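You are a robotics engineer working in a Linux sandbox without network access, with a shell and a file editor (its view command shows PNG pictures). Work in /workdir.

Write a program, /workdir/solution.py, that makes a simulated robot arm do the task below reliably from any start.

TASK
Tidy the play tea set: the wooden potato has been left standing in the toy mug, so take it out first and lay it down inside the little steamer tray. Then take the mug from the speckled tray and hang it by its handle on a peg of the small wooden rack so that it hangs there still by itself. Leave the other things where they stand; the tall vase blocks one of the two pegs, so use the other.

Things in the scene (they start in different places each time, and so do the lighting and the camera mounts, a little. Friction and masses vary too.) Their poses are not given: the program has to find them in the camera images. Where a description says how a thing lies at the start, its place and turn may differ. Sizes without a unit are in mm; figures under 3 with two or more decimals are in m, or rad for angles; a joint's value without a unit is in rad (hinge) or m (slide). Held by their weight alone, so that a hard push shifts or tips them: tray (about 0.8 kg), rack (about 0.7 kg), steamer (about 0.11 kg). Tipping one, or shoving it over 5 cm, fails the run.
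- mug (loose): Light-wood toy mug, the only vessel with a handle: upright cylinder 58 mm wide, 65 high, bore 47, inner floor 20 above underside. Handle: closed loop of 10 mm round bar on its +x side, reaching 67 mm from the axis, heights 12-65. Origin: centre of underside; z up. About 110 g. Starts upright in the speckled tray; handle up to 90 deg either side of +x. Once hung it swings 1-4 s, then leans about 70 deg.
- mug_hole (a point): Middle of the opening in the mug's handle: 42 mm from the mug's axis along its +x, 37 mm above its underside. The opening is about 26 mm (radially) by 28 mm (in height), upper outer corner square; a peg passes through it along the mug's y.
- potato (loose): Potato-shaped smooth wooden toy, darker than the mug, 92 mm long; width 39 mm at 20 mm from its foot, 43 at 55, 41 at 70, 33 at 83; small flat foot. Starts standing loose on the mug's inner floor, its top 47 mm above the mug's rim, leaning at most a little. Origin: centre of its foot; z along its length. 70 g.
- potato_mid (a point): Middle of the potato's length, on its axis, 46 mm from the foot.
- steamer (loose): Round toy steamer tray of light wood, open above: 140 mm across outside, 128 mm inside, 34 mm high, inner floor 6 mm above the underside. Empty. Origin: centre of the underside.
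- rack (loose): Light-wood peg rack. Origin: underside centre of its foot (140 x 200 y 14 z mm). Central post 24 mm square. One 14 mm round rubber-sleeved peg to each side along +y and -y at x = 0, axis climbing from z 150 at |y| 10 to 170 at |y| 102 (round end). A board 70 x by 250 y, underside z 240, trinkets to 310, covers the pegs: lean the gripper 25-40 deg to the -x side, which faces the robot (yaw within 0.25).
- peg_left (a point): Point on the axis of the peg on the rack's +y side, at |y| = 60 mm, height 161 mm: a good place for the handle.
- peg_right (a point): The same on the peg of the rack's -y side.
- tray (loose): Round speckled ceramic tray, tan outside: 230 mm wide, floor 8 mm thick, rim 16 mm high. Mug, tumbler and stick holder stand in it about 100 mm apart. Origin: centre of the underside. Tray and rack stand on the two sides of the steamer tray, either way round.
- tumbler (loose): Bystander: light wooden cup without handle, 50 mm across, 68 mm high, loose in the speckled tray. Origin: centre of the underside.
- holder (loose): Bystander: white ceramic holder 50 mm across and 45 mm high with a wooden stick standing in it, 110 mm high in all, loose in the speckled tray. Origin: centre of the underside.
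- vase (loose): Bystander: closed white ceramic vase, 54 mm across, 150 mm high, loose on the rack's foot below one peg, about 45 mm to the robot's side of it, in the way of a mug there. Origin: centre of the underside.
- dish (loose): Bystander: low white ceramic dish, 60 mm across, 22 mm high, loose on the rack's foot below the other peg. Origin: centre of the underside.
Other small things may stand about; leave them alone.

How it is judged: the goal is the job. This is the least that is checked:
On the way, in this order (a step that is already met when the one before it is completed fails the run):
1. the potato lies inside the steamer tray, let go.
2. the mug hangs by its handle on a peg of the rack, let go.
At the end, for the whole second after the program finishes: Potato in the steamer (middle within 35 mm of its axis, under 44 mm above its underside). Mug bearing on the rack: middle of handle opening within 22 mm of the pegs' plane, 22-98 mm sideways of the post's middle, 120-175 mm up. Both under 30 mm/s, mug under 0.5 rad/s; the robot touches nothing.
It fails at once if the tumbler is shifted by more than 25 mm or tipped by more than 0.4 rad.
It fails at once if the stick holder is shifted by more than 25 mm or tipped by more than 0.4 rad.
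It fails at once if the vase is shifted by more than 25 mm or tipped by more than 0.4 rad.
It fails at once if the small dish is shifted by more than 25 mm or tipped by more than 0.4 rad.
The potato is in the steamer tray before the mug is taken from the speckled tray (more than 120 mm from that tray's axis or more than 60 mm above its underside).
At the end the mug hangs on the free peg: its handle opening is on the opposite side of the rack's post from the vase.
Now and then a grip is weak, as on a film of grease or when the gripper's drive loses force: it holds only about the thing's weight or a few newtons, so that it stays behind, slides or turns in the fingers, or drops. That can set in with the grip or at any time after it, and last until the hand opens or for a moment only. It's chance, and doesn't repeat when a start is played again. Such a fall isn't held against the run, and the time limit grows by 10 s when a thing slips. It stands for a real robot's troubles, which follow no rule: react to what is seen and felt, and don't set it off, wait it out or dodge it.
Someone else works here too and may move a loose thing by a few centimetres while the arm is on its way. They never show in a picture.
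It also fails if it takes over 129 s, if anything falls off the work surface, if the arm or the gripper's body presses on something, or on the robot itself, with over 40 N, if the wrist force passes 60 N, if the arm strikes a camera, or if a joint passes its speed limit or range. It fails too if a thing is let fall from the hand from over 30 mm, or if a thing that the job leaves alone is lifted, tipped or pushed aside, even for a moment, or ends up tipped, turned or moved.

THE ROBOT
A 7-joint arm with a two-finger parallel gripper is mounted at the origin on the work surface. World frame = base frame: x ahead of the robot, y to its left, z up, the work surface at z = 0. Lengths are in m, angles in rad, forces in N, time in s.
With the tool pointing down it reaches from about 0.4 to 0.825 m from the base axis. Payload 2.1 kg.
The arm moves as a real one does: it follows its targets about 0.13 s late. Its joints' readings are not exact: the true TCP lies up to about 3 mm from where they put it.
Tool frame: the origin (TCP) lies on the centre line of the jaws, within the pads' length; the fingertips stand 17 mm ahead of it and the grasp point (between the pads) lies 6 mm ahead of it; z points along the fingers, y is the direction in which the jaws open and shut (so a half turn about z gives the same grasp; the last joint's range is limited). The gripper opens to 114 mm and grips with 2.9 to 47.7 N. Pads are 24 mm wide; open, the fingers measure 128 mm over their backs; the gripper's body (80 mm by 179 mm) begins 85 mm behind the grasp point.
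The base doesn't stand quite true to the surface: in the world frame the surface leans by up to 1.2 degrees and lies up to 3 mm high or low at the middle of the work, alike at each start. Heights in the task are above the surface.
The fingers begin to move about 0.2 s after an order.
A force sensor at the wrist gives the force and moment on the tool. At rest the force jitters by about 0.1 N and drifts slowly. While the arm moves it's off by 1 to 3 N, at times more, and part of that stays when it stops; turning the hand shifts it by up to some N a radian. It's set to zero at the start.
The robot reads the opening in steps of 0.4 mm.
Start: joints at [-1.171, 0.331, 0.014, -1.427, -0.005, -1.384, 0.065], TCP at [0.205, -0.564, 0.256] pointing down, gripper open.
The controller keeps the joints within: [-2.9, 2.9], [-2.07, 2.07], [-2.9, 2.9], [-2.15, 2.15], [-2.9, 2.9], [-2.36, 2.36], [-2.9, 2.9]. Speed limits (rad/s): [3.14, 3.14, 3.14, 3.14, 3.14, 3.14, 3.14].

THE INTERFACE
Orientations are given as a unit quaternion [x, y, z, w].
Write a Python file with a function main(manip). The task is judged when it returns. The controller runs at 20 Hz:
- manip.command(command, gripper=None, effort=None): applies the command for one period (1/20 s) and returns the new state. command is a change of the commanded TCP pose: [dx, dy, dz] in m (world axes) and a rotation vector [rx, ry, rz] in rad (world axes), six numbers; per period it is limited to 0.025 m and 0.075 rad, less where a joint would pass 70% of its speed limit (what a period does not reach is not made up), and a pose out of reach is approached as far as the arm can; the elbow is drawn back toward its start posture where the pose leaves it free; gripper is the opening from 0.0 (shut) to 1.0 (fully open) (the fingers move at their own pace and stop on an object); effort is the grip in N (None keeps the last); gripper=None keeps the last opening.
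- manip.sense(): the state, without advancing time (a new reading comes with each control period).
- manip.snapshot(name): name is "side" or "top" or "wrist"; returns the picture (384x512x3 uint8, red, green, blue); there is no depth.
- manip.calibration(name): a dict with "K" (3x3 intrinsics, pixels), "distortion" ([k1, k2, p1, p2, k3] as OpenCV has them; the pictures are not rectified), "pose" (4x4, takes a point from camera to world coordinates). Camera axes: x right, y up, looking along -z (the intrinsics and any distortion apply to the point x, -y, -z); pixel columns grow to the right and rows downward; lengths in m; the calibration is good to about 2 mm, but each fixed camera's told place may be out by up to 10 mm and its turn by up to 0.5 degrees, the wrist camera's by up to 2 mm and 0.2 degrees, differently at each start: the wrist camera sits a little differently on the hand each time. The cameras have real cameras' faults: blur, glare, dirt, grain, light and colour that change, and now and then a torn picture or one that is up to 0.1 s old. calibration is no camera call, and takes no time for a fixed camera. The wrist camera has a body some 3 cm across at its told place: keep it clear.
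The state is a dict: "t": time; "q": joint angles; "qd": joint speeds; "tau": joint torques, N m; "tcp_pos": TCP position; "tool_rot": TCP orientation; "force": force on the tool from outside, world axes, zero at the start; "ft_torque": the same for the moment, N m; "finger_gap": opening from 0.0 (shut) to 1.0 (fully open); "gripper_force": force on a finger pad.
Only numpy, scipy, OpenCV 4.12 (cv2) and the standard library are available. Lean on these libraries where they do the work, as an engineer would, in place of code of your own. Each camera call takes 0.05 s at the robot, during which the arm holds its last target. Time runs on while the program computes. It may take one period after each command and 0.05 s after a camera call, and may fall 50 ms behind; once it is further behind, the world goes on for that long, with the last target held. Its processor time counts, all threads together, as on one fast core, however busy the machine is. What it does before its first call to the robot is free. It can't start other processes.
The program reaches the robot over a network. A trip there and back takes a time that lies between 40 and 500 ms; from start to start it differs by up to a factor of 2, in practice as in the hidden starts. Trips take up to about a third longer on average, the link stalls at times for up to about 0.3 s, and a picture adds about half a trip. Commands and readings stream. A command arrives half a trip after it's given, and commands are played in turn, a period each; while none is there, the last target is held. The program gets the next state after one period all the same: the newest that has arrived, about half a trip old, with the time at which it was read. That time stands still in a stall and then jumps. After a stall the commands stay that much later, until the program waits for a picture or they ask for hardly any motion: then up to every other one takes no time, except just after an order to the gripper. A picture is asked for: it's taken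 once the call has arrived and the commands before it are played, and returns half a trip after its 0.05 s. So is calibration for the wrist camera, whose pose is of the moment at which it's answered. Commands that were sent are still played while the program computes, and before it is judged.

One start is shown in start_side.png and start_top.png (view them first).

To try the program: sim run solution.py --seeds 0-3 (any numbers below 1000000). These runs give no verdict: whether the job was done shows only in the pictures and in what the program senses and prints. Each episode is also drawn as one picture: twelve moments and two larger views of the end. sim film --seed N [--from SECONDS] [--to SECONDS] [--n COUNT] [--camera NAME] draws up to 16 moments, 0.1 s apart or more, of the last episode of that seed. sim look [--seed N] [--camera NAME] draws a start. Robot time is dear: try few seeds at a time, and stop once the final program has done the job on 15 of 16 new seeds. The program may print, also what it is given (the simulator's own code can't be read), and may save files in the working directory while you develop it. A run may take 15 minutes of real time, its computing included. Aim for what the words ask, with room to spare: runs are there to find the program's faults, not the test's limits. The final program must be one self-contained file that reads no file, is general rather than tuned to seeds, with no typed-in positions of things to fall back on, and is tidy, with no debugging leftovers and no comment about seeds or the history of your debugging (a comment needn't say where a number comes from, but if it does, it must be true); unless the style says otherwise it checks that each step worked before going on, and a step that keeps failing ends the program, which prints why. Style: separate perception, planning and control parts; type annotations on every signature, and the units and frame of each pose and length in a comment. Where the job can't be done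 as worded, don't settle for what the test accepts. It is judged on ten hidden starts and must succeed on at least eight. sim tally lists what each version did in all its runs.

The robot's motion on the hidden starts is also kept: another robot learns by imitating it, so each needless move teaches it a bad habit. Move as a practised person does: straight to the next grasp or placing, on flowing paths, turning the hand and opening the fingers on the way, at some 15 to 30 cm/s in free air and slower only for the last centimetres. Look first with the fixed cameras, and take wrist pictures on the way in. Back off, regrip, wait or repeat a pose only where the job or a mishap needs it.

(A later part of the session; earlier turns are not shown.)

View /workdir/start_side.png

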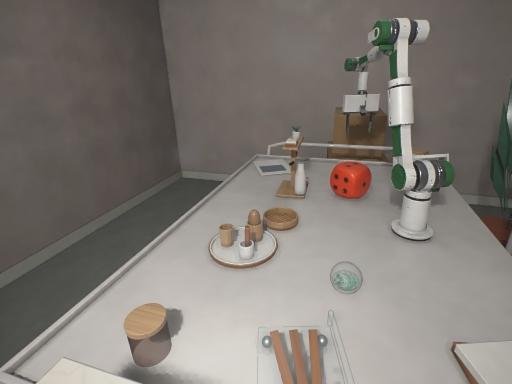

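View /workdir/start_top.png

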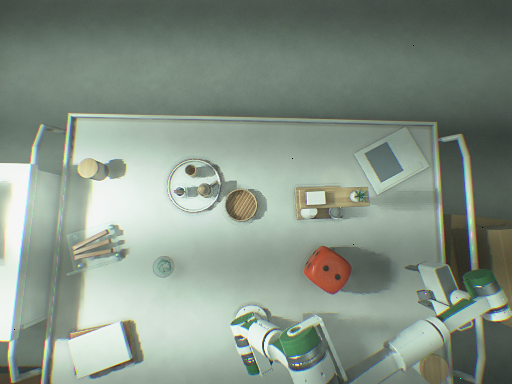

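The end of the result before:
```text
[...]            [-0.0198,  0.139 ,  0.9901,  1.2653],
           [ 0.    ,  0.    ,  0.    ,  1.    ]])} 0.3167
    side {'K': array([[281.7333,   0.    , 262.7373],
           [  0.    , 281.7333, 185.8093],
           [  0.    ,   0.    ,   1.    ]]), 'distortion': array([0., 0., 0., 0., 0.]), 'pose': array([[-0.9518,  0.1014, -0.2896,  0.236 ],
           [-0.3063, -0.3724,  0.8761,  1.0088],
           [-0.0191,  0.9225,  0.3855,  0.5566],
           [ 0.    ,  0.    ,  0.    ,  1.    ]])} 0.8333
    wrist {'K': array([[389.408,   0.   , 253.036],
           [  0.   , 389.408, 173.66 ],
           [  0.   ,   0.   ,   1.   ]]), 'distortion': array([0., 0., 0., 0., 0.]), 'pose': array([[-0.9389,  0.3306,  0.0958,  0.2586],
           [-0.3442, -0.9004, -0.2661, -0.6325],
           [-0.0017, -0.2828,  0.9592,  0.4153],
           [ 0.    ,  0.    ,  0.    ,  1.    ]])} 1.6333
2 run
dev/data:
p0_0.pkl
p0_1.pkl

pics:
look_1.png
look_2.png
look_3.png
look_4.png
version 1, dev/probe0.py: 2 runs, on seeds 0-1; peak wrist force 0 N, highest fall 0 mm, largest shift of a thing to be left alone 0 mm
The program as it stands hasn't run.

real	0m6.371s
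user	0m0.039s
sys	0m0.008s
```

```bash
cd /workdir; cat > dev/v0.py <<'E'
import pickle,cv2,numpy as np
from scipy.spatial.transform import Rotation as R
np.set_printoptions(precision=4,suppress=True)
rows=[]
for k in (0,1):
    d=pickle.load(open(f'dev/data/p0_{k}.pkl','rb'))
    s=d['s']; T=np.eye(4); T[:3,:3]=R.from_quat(s['tool_rot']).as_matrix(); T[:3,3]=s['tcp_pos']
    print(T); print(np.linalg.inv(T)@d['wrist'][0]['pose'])
    im=d['top'][1][:,:,::-1]
    rows.append(cv2.resize(im[130:260,130:400],None,fx=5,fy=5,interpolation=cv2.INTER_CUBIC))
cv2.imwrite('dev/a.png',np.vstack(rows))
E
python3 dev/v0.py; for s in 2 3 4 5 6 7 8 9 10 11 12 13; do sim look --seed $s --camera top; done
```

View /workdir/dev/a.png

```text
[[ 0.344  -0.939   0.0005  0.207 ]
 [-0.939  -0.344   0.0018 -0.5625]
 [-0.0015 -0.0011 -1.      0.2535]
 [ 0.      0.      0.      1.    ]]
[[ 0.0002  0.9596  0.2813  0.0833]
 [ 1.     -0.0004  0.0006 -0.0246]
 [ 0.0006  0.2813 -0.9596 -0.1618]
 [ 0.      0.      0.      1.    ]]
[[ 0.344  -0.939   0.0005  0.207 ]
 [-0.939  -0.344   0.0018 -0.5625]
 [-0.0015 -0.0011 -1.      0.2535]
 [ 0.      0.      0.      1.    ]]
[[ 0.0002  0.9596  0.2813  0.0833]
 [ 1.     -0.0004  0.0005 -0.0246]
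 [ 0.0006  0.2813 -0.9596 -0.1618]
 [ 0.      0.      0.      1.    ]]
picture: /workdir/pics/look_5.png
picture: /workdir/pics/look_6.png
picture: /workdir/pics/look_7.png
picture: /workdir/pics/look_8.png
picture: /workdir/pics/look_9.png
picture: /workdir/pics/look_10.png
picture: /workdir/pics/look_11.png
picture: /workdir/pics/look_12.png
picture: /workdir/pics/look_13.png
picture: /workdir/pics/look_14.png
picture: /workdir/pics/look_15.png
picture: /workdir/pics/look_16.png
```

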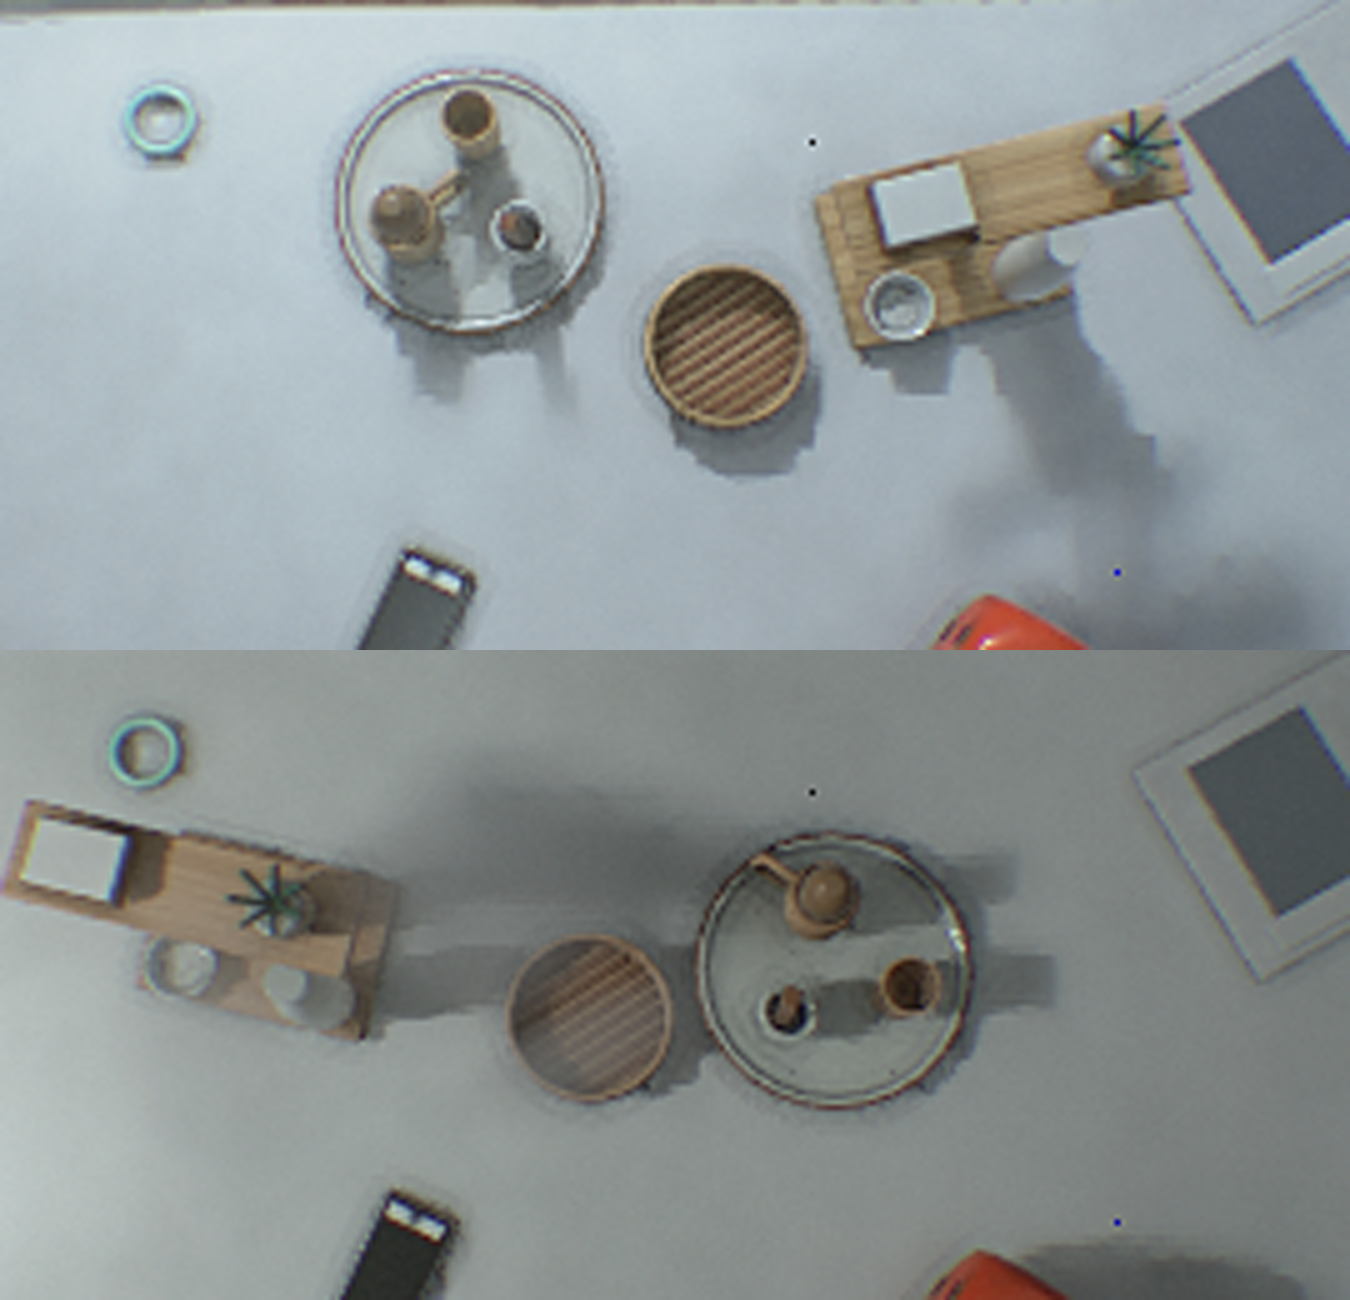

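```bash
cd /workdir; cat > dev/v1.py <<'E'
import cv2,numpy as np
ims=[cv2.resize(cv2.imread(f'pics/look_{k}.png')[125:255,110:400],None,fx=2.4,fy=2.4,interpolation=cv2.INTER_CUBIC) for k in range(5,17)]
cv2.imwrite('dev/a.png',np.vstack([np.hstack(ims[i:i+2]) for i in range(0,12,2)]))
E
python3 dev/v1.py
```

View /workdir/dev/a.png

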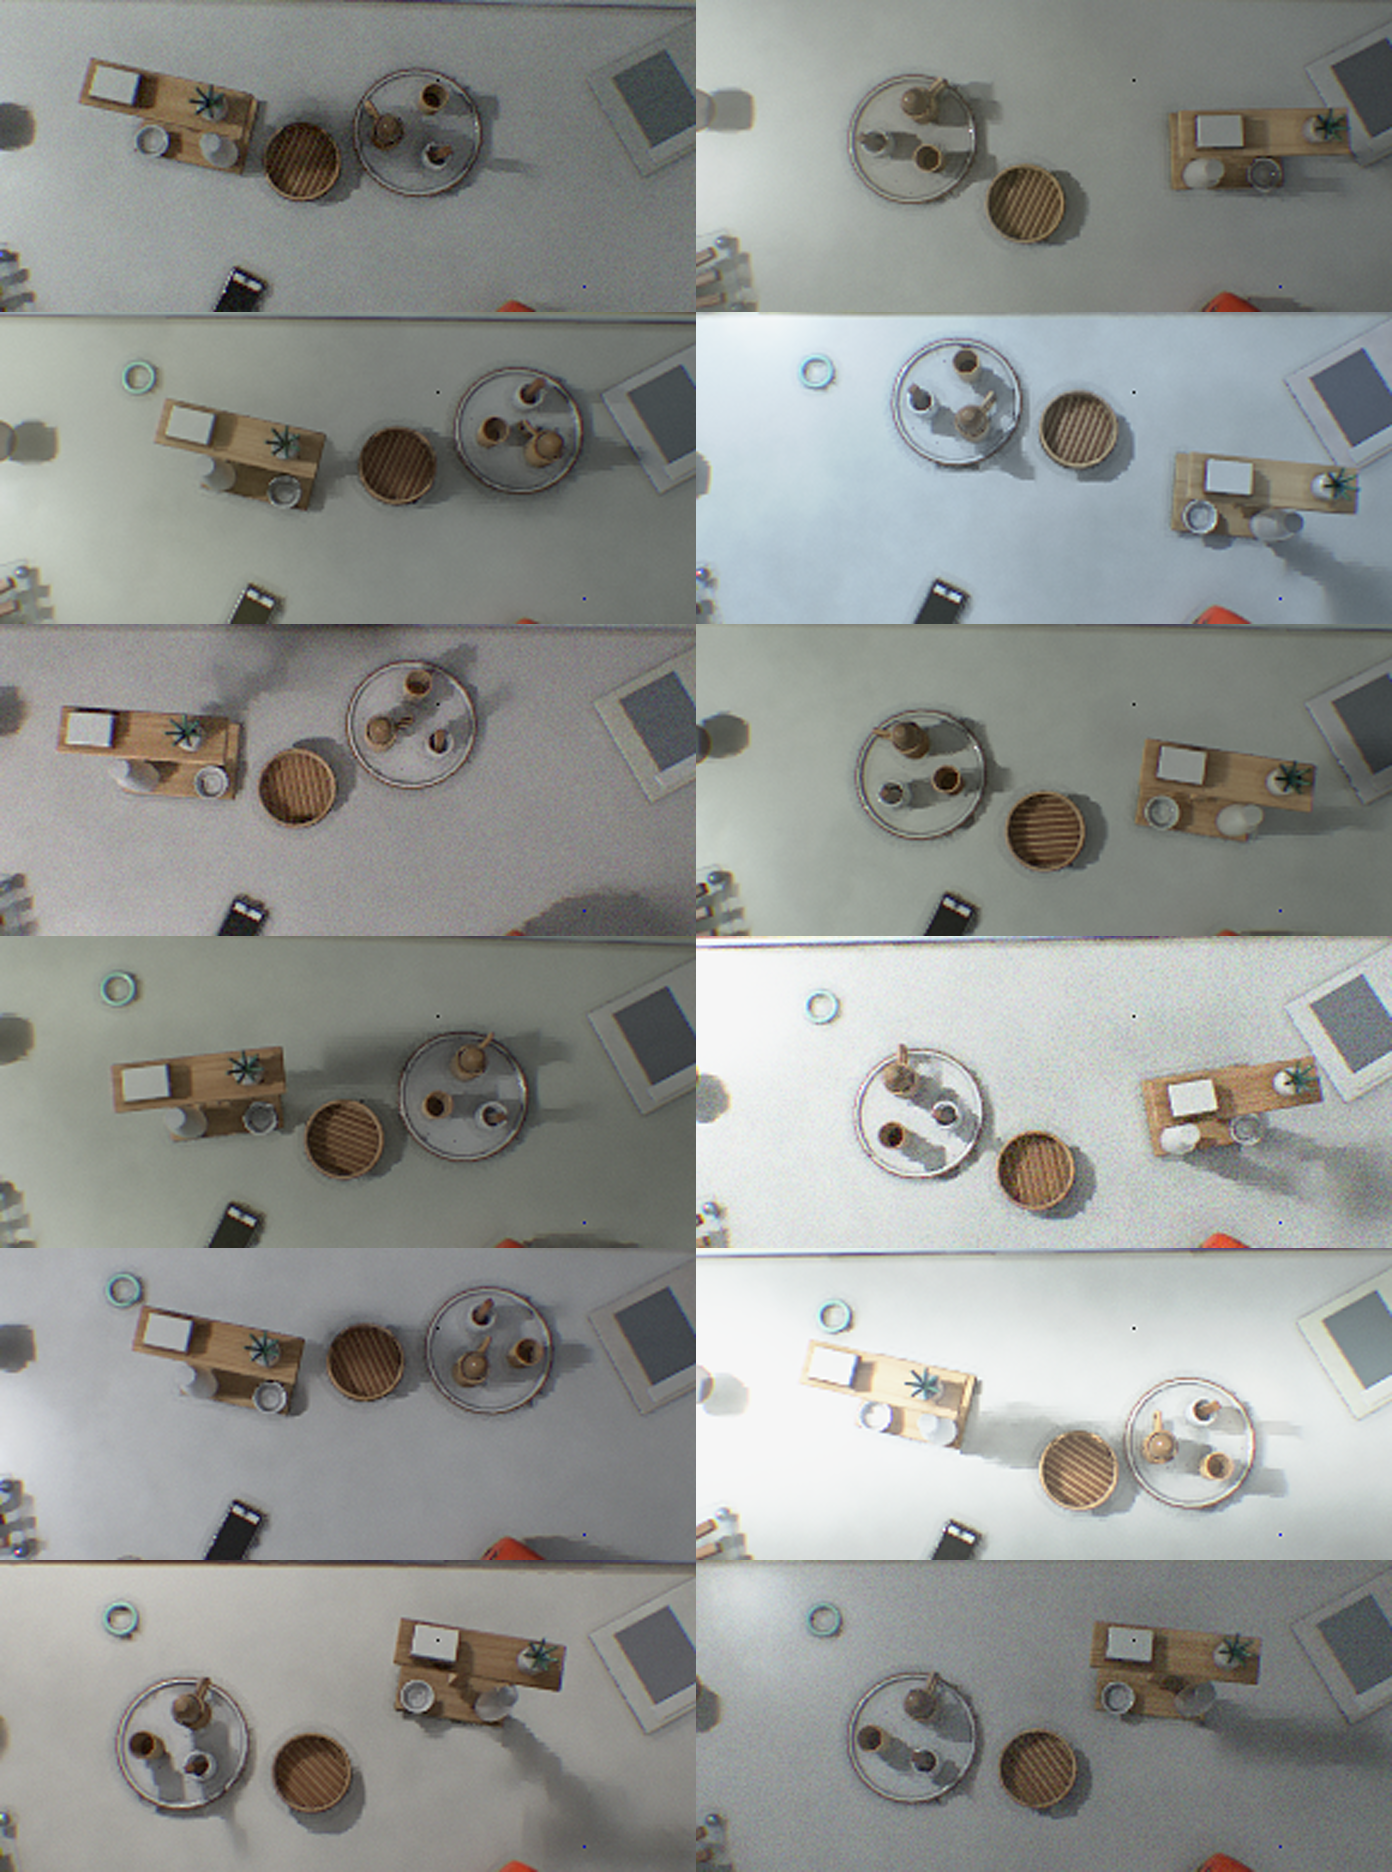

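```bash
cd /workdir; cat > dev/v2.py <<'E'
import pickle,cv2,numpy as np
np.set_printoptions(precision=4,suppress=True)
def bp(c,uv,z):
    n=cv2.undistortPoints(np.array([[uv]],float),c['K'],c['distortion'])[0,0]
    d=c['pose'][:3,:3]@np.array([n[0],-n[1],-1]); o=c['pose'][:3,3]
    return o+d*(z-o[2])/d[2]
for k,pts in ((0,dict(mug=(400,212,.11),handle=(462,175,.07),st=(726,346,.034),b1=(815,200,.25),b2=(1165,103,.25),b3=(1190,192,.25))),(1,dict(mug=(825,890-650,.11),handle=(755,858-650,.07),st=(590,1018-650,.034),b1=(28,802-650,.25),b2=(3,892-650,.25),b3=(347,972-650,.25)))):
    d=pickle.load(open(f'dev/data/p0_{k}.pkl','rb')); c=d['top'][0]; print(c['pose'][:3,3])
    for n,(u,v,z) in pts.items(): print(n,bp(c,((u+.5)/5-.5+130,(v+.5)/5-.5+130),z))
E
python3 dev/v2.py
```

```text
[ 0.4047 -0.0157  1.2653]
mug [0.6299 0.1955 0.11  ]
handle [0.6679 0.1509 0.07  ]
st [ 0.5233 -0.0667  0.034 ]
b1 [ 0.6043 -0.1233  0.25  ]
b2 [ 0.6686 -0.3742  0.25  ]
b3 [ 0.6039 -0.3872  0.25  ]
[ 0.4271 -0.0275  1.2471]
mug [ 0.6091 -0.1615  0.11  ]
handle [ 0.6426 -0.1099  0.07  ]
st [0.5162 0.027  0.034 ]
b1 [0.656  0.4109 0.25  ]
b2 [0.5923 0.4256 0.25  ]
b3 [0.5337 0.184  0.25  ]
```

```bash
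cd /workdir; cat > dev/probe1.py <<'E'
import numpy as np, cv2, pickle
from scipy.spatial.transform import Rotation as R
def ori(yaw,lean): return R.from_euler('z',yaw)*R.from_euler('y',-lean)*R.from_euler('x',np.pi)
def main(m):
    np.set_printoptions(precision=4,suppress=True,linewidth=150)
    c={n:m.calibration(n) for n in ('top','side','wrist')}
    seed=0 if c['top']['pose'][0,3]>0.42 else 1
    s=m.sense(); log=[]; pics=[]
    st=dict(p=s['tcp_pos'].copy(),r=R.from_quat(s['tool_rot']))
    def step(p,r,g=None):
        s=m.command(np.r_[p-st['p'],(r*st['r'].inv()).as_rotvec()],g); st['p']=p; st['r']=r
        log.append((s,p,r.as_quat())); return s
    def go(p,r,g=None,v=0.25):
        p=np.array(p,float); p0=st['p']; r0=st['r']; rv=(r*r0.inv()).as_rotvec()
        n=int(max(np.linalg.norm(p-p0)/v,np.linalg.norm(rv)/0.7,0.4)*20)
        for i in range(1,n+1):
            a=(1-np.cos(np.pi*i/n))/2
            step(p0+a*(p-p0),R.from_rotvec(a*rv)*r0,g)
    def snap(tag):
        for i in range(5): step(st['p'],st['r'])
        im=m.snapshot('wrist'); s=m.sense(); pics.append((tag,im,s))
        print(tag,s['t'],s['q'],s['tcp_pos']-st['p'],s['force'])
    def touch(x,y):
        go([x,y,0.04],ori(np.arctan2(y,x),0),0.0)
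        for i in range(10): s=step(st['p'],st['r'])
        f0=s['force'][2]
        for i in range(90):
            s=step(st['p']-[0,0,0.0005 if st['p'][2]<0.03 else 0.002],st['r'])
            if s['force'][2]-f0>2.0: break
        print('touch',s['tcp_pos'],st['p'],s['force'][2]-f0)
        for i in range(8): s=step(st['p'],st['r'])
        print('   after',s['tcp_pos'],s['force'][2]-f0)
        go([x,y,0.06],st['r'])
    for n in ('top','side'): pics.append((n,m.snapshot(n),s))
    mug,hy,stm,rack,ry=[((.609,-.1615),1.0,(.516,.027),(.597,.297),-.237),((.63,.1955),-.85,(.523,-.067),(.6026,-.257),.25)][seed]
    mug=np.array(mug);stm=np.array(stm);rack=np.array(rack)
    go([.40,-.25,.28],ori(-.3,.3))
    r=ori(np.arctan2(mug[1],mug[0]),np.radians(45)); z=r.apply([0,0,1])
    for d in (.16,.08):
        go(np.r_[mug,.1]-d*z,r,0.7); snap(f'pot{d}')
    yaw=np.arctan2(stm[1],stm[0])
    go(np.r_[stm,.2],ori(yaw,0)); snap('st0')
    go(np.r_[stm+[.02,0],.12],ori(yaw,np.radians(-45))); snap('st45')
    go(np.r_[mug,.2],ori(hy,0)); snap('mug.2')
    go(np.r_[mug,.16],ori(hy,0)); snap('mug.16')
    Rr=R.from_euler('z',ry); r=ori(ry,np.radians(40))
    go([.45,mug[1]*.5,.2],r)
    for x,y in ((-.14,.12),(-.07,.13)):
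        go(np.r_[rack,0]+Rr.apply([x,y,.16]),r); snap(f'rack{x}')
    go(np.r_[rack,0]+Rr.apply([-.16,y,.16]),r)
    if seed==0:
        go([.45,.45,.12],ori(.7,0)); touch(.45,.48); go([.42,.3,.12],ori(.6,0)); go([.42,.0,.12],ori(0,0));touch(.41,-0.05); go([.45,0,.2],ori(0,0)); go([.75,.05,.2],ori(0,0)); touch(.76,.05); go([.7,-.1,.2],ori(0,0)); go([.6,-.36,.2],ori(0,0)); touch(.58,-.36)
    pickle.dump(dict(c=c,log=log,pics=pics),open(f'/workdir/dev/data/p1_{seed}.pkl','wb'))
E
time sim run dev/probe1.py --seeds 0-1
```

```text
seed 0: ran (45.86 s)
  peaks (forces smoothed over 0.04 s; joint_speed as a share of its limit): {'wrist_N': 2.27, 'joint_speed': 0.69}
  printed:
    pot0.16 4.2333 [ 0.1419 -0.2246 -0.3716 -2.1475 -0.1866 -0.6143  0.1666] [-0.0464 -0.0496  0.0325] [-1.2121 -0.626  -0.8732]
    pot0.08 5.5083 [ 0.1511  0.0074 -0.4371 -2.1053  0.0004 -0.4337  0.0008] [-0.0452 -0.0477  0.0323] [-1.4843 -0.7699 -0.8705]
    st0 7.575 [ 0.1921  0.2376 -0.1756 -1.6282  0.0161 -1.4672 -0.0154] [-0.0446 -0.049   0.032 ] [-1.7012 -0.8021 -0.044 ]
    st45 9.45 [ 0.0499  0.8335 -0.0062 -1.1959 -0.0248 -2.0854  0.0039] [-0.045  -0.0488  0.0327] [-1.5265 -0.8001  1.4528]
    mug.2 11.975 [-0.2259  0.3651  0.0382 -1.4602 -0.2004 -1.3752 -1.125 ] [-0.0452 -0.0485  0.0321] [-1.8319 -2.8408 -0.087 ]
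    mug.16 13.3 [-0.2092  0.3911  0.0149 -1.5165 -0.1967 -1.292  -1.1132] [-0.0454 -0.0488  0.0324] [-2.0347 -2.8142  0.0693]
    rack-0.14 18.225 [ 1.2746  0.3272 -0.3511 -1.705  -0.3817 -0.9952  1.3149] [-0.0289 -0.0551  0.0448] [-1.6238 -0.9525 -0.7947]
    rack-0.07 19.5083 [ 1.1206  0.3973 -0.3091 -1.6031 -0.3515 -0.9722  1.191 ] [-0.0304 -0.0523  0.0453] [-1.4691 -0.716  -0.7302]
    touch [0.4212 0.4259 0.0857] [0.45  0.48  0.026] 2.103558243005055
       after [0.421  0.4255 0.0747] 1.9424015931394671
    touch [ 0.3863 -0.0895  0.1082] [ 0.41  -0.05   0.038] 2.250621839663206
       after [ 0.3818 -0.1048  0.0863] 1.1558594313417527
    touch [ 0.7311 -0.0045  0.0383] [ 0.76   0.05  -0.014] 0.7478111181420166
       after [ 0.7311 -0.0045  0.0342] 0.8326325801637308
    touch [ 0.5511 -0.4145  0.0367] [ 0.58  -0.36  -0.014] 0.41725122638593803
       after [ 0.5511 -0.4145  0.0327] -0.06330469710265957
seed 1: ran (20.11 s)
  peaks (forces smoothed over 0.04 s; joint_speed as a share of its limit): {'wrist_N': 29.85, 'joint_speed': 0.75}
  printed:
    pot0.16 4.9 [ 1.139  -0.3224 -0.752  -2.1501 -0.5526 -0.6648  0.585 ] [-0.0352 -0.1301  0.0386] [-0.3594  1.4482  0.8679]
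    pot0.08 6.0333 [ 1.2868  0.0437 -1.0512 -2.0834 -0.0415 -0.4206  0.1684] [-0.044  -0.1293  0.0438] [-0.4483  1.0766  0.965 ]
    st0 8.0917 [ 0.2454  0.456  -0.7028 -1.4469  0.1584 -1.473  -0.1617] [-0.0408 -0.1308  0.0461] [0.7223 1.2063 0.115 ]
    st45 9.9583 [-0.0746  0.9589 -0.311  -1.0104 -0.0522 -2.1202 -0.133 ] [-0.0445 -0.1341  0.0495] [-3.0493  3.4487  2.3294]
    mug.2 12.2083 [ 0.2873  0.4849 -0.2534 -1.2724  0.1975 -1.5712  1.0473] [-0.0431 -0.1302  0.0443] [0.4884 0.498  0.0531]
    mug.16 13.3 [ 0.2444  0.4899 -0.1839 -1.3458  0.1693 -1.4875  1.0583] [-0.0434 -0.1315  0.0438] [0.576  0.6585 0.089 ]
    rack-0.14 16.9333 [ 1.087  -0.5329 -1.3071 -1.9443 -0.4553 -0.8965 -0.0869] [-0.0289 -0.1255  0.0554] [0.122 1.516 0.648]
    rack-0.07 18.1333 [ 1.3556 -0.4752 -1.4567 -1.8891 -0.4823 -0.8533  0.0445] [-0.0276 -0.1251  0.0564] [-0.2492  1.6211  0.5088]
seed 0 drawn, picture: /workdir/pics/film_4_0.png
seed 1 drawn, picture: /workdir/pics/film_4_1.png
2 run

real	1m24.414s
user	0m0.040s
sys	0m0.004s
```

```bash
cd /workdir; cat > dev/kin.py <<'E'
import pickle,numpy as np
from scipy.spatial.transform import Rotation as R
from scipy.optimize import least_squares
np.set_printoptions(precision=4,suppress=True,linewidth=160)
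L=[l for k in (0,1) for l in pickle.load(open(f'dev/data/p1_{k}.pkl','rb'))['log']]
Q=np.array([l[0]['q'] for l in L]);P=np.array([l[0]['tcp_pos'] for l in L]);RR=R.from_quat([l[0]['tool_rot'] for l in L])
import itertools
def fk(x,sg):
    r=R.identity(len(Q));p=np.zeros((len(Q),3)); off=x.reshape(-1,3)
    for i,a in enumerate('zyzyzyz'):
        p=p+r.apply(off[i]); r=r*R.from_euler(a,sg[i]*Q[:,i])
    return p+r.apply(off[7]),r
best=[]
for sg in itertools.product((1,-1),repeat=7):
    _,r=fk(np.zeros(24),sg); d=r.inv()*RR; m=d.mean(); best.append(((m.inv()*d).magnitude().mean(),sg,m.as_rotvec()))
best.sort(key=lambda b:b[0]); print(best[:3])
sg=best[0][1]
s=least_squares(lambda x:np.r_[(fk(x,sg)[0]-P).ravel(),x*1e-3],np.zeros(24)); print(s.x.reshape(-1,3),np.abs(s.fun).max())
d=pickle.load(open('dev/data/p1_0.pkl','rb'))['log']
for s,p,r in d[:70:2]: print(s['t'],s['q'],s['qd'],s['tcp_pos']-p)
E
python3 dev/kin.py; cat > dev/v3.py <<'E'
import pickle,cv2,numpy as np
ims=[p[1][:,:,::-1] for k in (0,1) for p in pickle.load(open(f'dev/data/p1_{k}.pkl','rb'))['pics'][2:]]
cv2.imwrite('dev/a.png',np.vstack([np.hstack(ims[i:i+4]) for i in range(0,16,4)]))
E
python3 dev/v3.py
```

View /workdir/dev/a.png

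View /workdir/pics/film_4_0.png

```text
[(np.float64(2.1712565914970459e-16), (1, 1, 1, -1, 1, -1, 1), array([0.    , 0.    , 3.1416])), (np.float64(0.27920504354198533), (1, 1, 1, -1, -1, -1, 1), array([-0.0478, -0.1282,  3.0628])), (np.float64(0.3804695547208906), (1, -1, 1, 1, -1, -1, -1), array([-2.994 , -0.0103,  0.9334]))]
[[ 0.     -0.      0.1068]
 [ 0.      0.0332  0.1068]
 [-0.      0.0332  0.2375]
 [ 0.     -0.0337  0.2375]
 [-0.     -0.0337  0.2258]
 [ 0.     -0.018   0.2258]
 [-0.     -0.018   0.1616]
 [ 0.      0.      0.1616]] 0.00023751499612429213
1.3083 [-1.1697  0.3306  0.0173 -1.4315 -0.0046 -1.381   0.0667] [-0.0013  0.0015 -0.     -0.0013  0.0005 -0.0006 -0.0007] [-0.0005 -0.0009 -0.0001]
1.475 [-1.1697  0.3306  0.0172 -1.4315 -0.0046 -1.381   0.0667] [ 0.0024 -0.0024  0.0007 -0.0042 -0.002  -0.0004 -0.0035] [-0.005  -0.0081 -0.0007]
1.5583 [-1.1697  0.3306  0.0172 -1.4315 -0.0046 -1.3809  0.0667] [ 0.0017  0.003   0.0027  0.0015 -0.0032 -0.001   0.0004] [-0.0137 -0.0223 -0.0019]
1.6667 [-1.1697  0.3306  0.0172 -1.4315 -0.0046 -1.3809  0.0667] [ 0.0013 -0.0005 -0.0007 -0.0021  0.0018  0.0029 -0.0007] [-0.0263 -0.0428 -0.0036]
1.7417 [-1.1697  0.3302  0.0173 -1.4315 -0.0046 -1.3809  0.0666] [ 0.001  -0.0175 -0.0025 -0.0009 -0.0007  0.0034 -0.0135] [-0.0422 -0.0685 -0.0056]
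1.825 [-1.1696  0.3251  0.0173 -1.4359 -0.0046 -1.3774  0.0624] [ 0.0036 -0.1106 -0.0026 -0.1257 -0.0031  0.0568 -0.0825] [-0.0609 -0.0975 -0.007 ]
1.9583 [-1.1583  0.2979  0.0143 -1.4683 -0.0014 -1.3609  0.0457] [ 0.1372 -0.3007  0.031  -0.3541  0.0334  0.1818 -0.1534] [-0.0791 -0.1194 -0.008 ]
2.025 [-1.147   0.2752  0.0187 -1.495   0.0019 -1.347   0.0307] [ 0.1998 -0.3799  0.0961 -0.449   0.0673  0.227  -0.2327] [-0.0935 -0.1428 -0.0098]
2.125 [-1.1237  0.2319  0.0316 -1.5452  0.009  -1.3209  0.0013] [ 0.2655 -0.4862  0.157  -0.5496  0.0824  0.2797 -0.3261] [-0.0991 -0.1551 -0.0107]
2.2417 [-1.087   0.1708  0.0505 -1.6132  0.0206 -1.2909 -0.0406] [ 0.3559 -0.5585  0.1521 -0.6075  0.1134  0.2037 -0.3794] [-0.0974 -0.1535 -0.0106]
2.325 [-1.0565  0.123   0.0636 -1.6641  0.0307 -1.2656 -0.0737] [ 0.3793 -0.5807  0.1665 -0.6053  0.1276  0.3123 -0.4054] [-0.099  -0.1559 -0.0106]
2.425 [-1.0158  0.0652  0.0813 -1.7233  0.0446 -1.2343 -0.1143] [ 0.4297 -0.5732  0.1874 -0.5688  0.144   0.3106 -0.4041] [-0.0934 -0.1468 -0.0097]
2.55 [-0.9579 -0.0031  0.1054 -1.7895  0.0638 -1.197  -0.1641] [ 0.4659 -0.5124  0.2047 -0.4823  0.1662  0.2868 -0.3937] [-0.0775 -0.1217 -0.0075]
2.675 [-0.9113 -0.0516  0.1258 -1.8336  0.0779 -1.1689 -0.2017] [ 0.2662 -0.2508  0.0654 -0.2494 -0.0008  0.2281 -0.1369] [-0.0638 -0.1    -0.0052]
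2.775 [-0.8803 -0.081   0.1303 -1.8617  0.0841 -1.1504 -0.2213] [ 0.3949 -0.3175  0.1207 -0.296  -0.1277  0.1995 -0.0388] [-0.0579 -0.0853 -0.0045]
2.825 [-0.8598 -0.0966  0.1377 -1.8754  0.0865 -1.1391 -0.2377] [ 0.4156 -0.3094  0.148  -0.2591  0.3037  0.2114 -0.5422] [-0.0558 -0.0802  0.0005]
2.95 [-0.8051 -0.1299  0.1619 -1.9037  0.1053 -1.115  -0.2625] [ 0.4045 -0.2143  0.1618 -0.1796  0.2065  0.1879 -0.19  ] [-0.0478 -0.0635  0.0138]
3.0667 [-0.7647 -0.1498  0.1707 -1.9205  0.1106 -1.0984 -0.2818] [ 0.3049 -0.1239  0.0445 -0.1043  0.0441  0.1146 -0.1199] [-0.0576 -0.0686  0.0305]
3.15 [-0.7423 -0.1574  0.1719 -1.9271  0.1125 -1.0889 -0.2871] [ 0.2277 -0.0581 -0.0066 -0.0517 -0.0041  0.0917 -0.0369] [-0.075  -0.0869  0.0472]
3.2667 [-0.7199 -0.1617  0.1682 -1.9334  0.113  -1.0752 -0.2884] [ 0.1653 -0.0535 -0.0608 -0.1274  0.0152  0.2507  0.02  ] [-0.0889 -0.1034  0.0602]
3.3167 [-0.7126 -0.1662  0.1656 -1.9432  0.1159 -1.0577 -0.285 ] [ 0.15   -0.1306 -0.0567 -0.2765  0.075   0.4806  0.0844] [-0.0977 -0.1147  0.0662]
3.4667 [-0.6636 -0.2043  0.162  -2.0271  0.1383 -0.9183 -0.2554] [ 0.4576 -0.3429  0.1058 -0.8144  0.3867  1.3836  0.1984] [-0.0824 -0.0984  0.054 ]
3.525 [-0.6247 -0.2223  0.1627 -2.0746  0.1446 -0.8375 -0.2295] [ 0.9845 -0.2275 -0.2269 -0.7227 -0.0771  1.2464  0.5985] [-0.0714 -0.0842  0.0461]
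3.625 [-0.4715 -0.2308  0.0843 -2.1202  0.1012 -0.7393 -0.1531] [ 1.842   0.0111 -1.292  -0.2475 -0.7749  0.7465  0.8691] [-0.0578 -0.0642  0.0387]
4.375 [ 0.142  -0.2234 -0.3716 -2.1475 -0.1871 -0.6136  0.1666] [ 0.0016  0.0043 -0.0017 -0.0042 -0.0011  0.003   0.0027] [-0.0541 -0.0476  0.0404]
4.4083 [ 0.142  -0.2233 -0.3716 -2.1476 -0.1872 -0.6135  0.1666] [-0.0018  0.005  -0.0003  0.0008 -0.0004  0.0046  0.003 ] [-0.0735 -0.0424  0.0604]
4.575 [ 0.142  -0.2228 -0.3716 -2.1475 -0.1873 -0.6132  0.1666] [ 0.0031 -0.0024  0.0012 -0.0004 -0.0042  0.0023 -0.0041] [-0.0927 -0.0374  0.0803]
4.6917 [ 0.1424 -0.2218 -0.3716 -2.1475 -0.1874 -0.6119  0.1657] [ 0.0059  0.054  -0.0008  0.0019  0.002   0.0567 -0.029 ] [-0.1002 -0.0351  0.0884]
4.7333 [ 0.1432 -0.2175 -0.3725 -2.1474 -0.1852 -0.607   0.1631] [ 0.0362  0.1734 -0.0474  0.0025  0.0923  0.1877 -0.0874] [-0.0988 -0.0348  0.0873]
4.8833 [ 0.1521 -0.1469 -0.3988 -2.1403 -0.1389 -0.5453  0.1221] [ 0.0639  0.804  -0.2596  0.1328  0.5361  0.5943 -0.4674] [-0.082  -0.0378  0.0684]
5.575 [ 0.1508  0.0074 -0.4374 -2.1051  0.0005 -0.4338  0.0008] [-0.0051  0.0018 -0.006   0.0004  0.004  -0.0007 -0.0004] [-0.0451 -0.0488  0.0322]
5.6667 [ 0.1504  0.0077 -0.4376 -2.1049  0.0006 -0.4338  0.0008] [-0.0065  0.0016 -0.0018  0.0022  0.0025  0.0007 -0.002 ] [-0.0438 -0.055   0.0307]
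5.7667 [ 0.1502  0.0079 -0.4378 -2.1048  0.0006 -0.4338  0.0008] [-0.0013  0.0014 -0.0023  0.0024 -0.0017 -0.0008 -0.0011] [-0.0414 -0.0666  0.0279]
5.875 [ 0.1501  0.008  -0.4379 -2.1047  0.0006 -0.4337  0.0008] [-0.0014 -0.0008  0.0005  0.0003  0.0013  0.0002 -0.0011] [-0.0378 -0.0828  0.0239]
5.9333 [ 0.15    0.0081 -0.4379 -2.1046  0.0007 -0.4338  0.0008] [ 0.0022  0.0022  0.0008  0.0045 -0.0006 -0.004   0.0016] [-0.0334 -0.1025  0.019 ]
```

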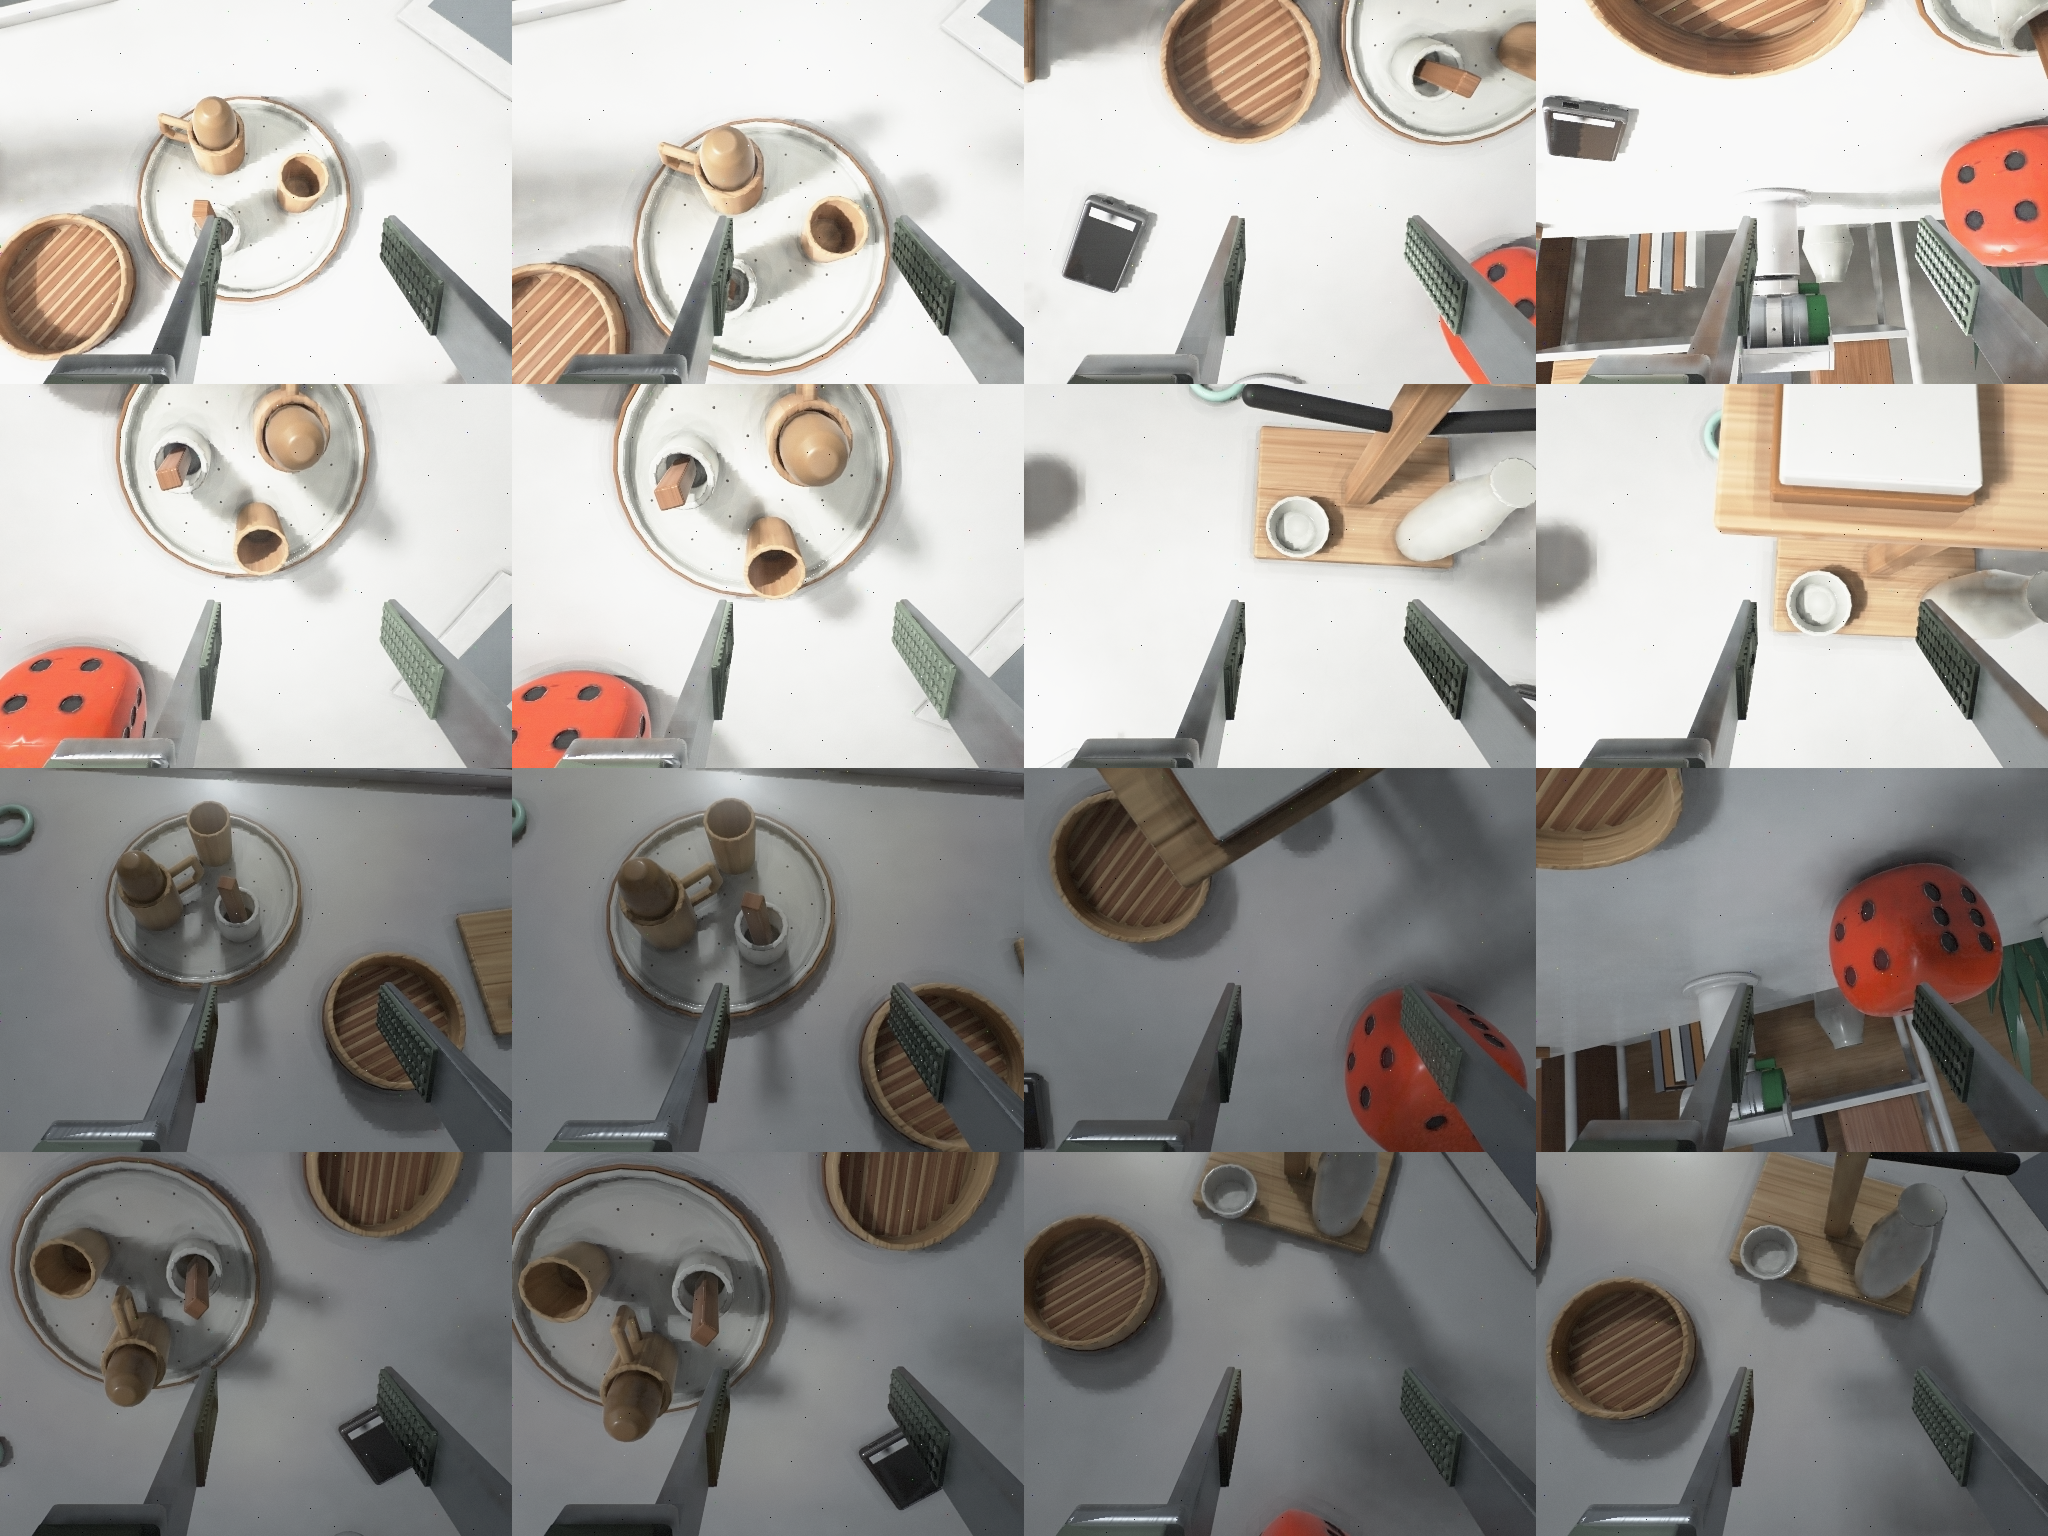

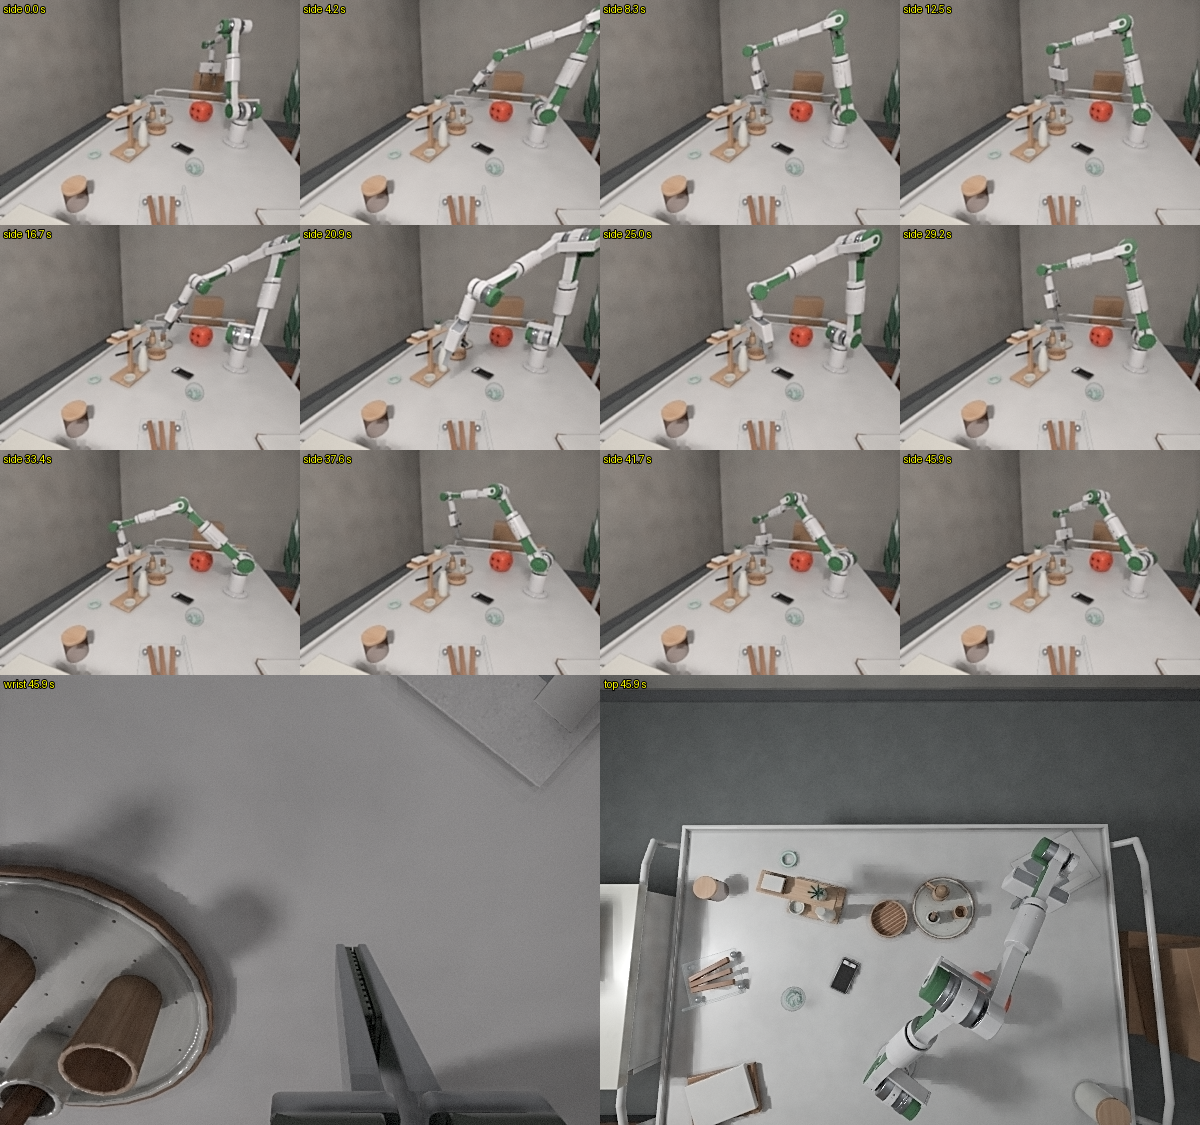

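```bash
cd /workdir; cat > dev/v4.py <<'E'
import pickle,cv2,numpy as np
a=pickle.load(open('dev/data/p1_0.pkl','rb'))['pics'];b=pickle.load(open('dev/data/p1_1.pkl','rb'))['pics']
def cr(im,x,y,w=150,g=1): return cv2.resize(cv2.convertScaleAbs(im[y:y+w,x:x+w,::-1],alpha=g),(750,750),interpolation=cv2.INTER_CUBIC)
cv2.imwrite('dev/a.png',np.vstack([np.hstack([cr(a[3][1],130,90),cr(b[3][1],85,60,g=2.2)]),np.hstack([cr(b[7][1],50,140,g=2.2),cr(a[8][1],200,0,300)])]))
E
python3 dev/v4.py; for s in $(seq 14 41); do sim look --seed $s --camera top >/dev/null; done; ls pics | wc -l
```

View /workdir/dev/a.png

```text
46
```

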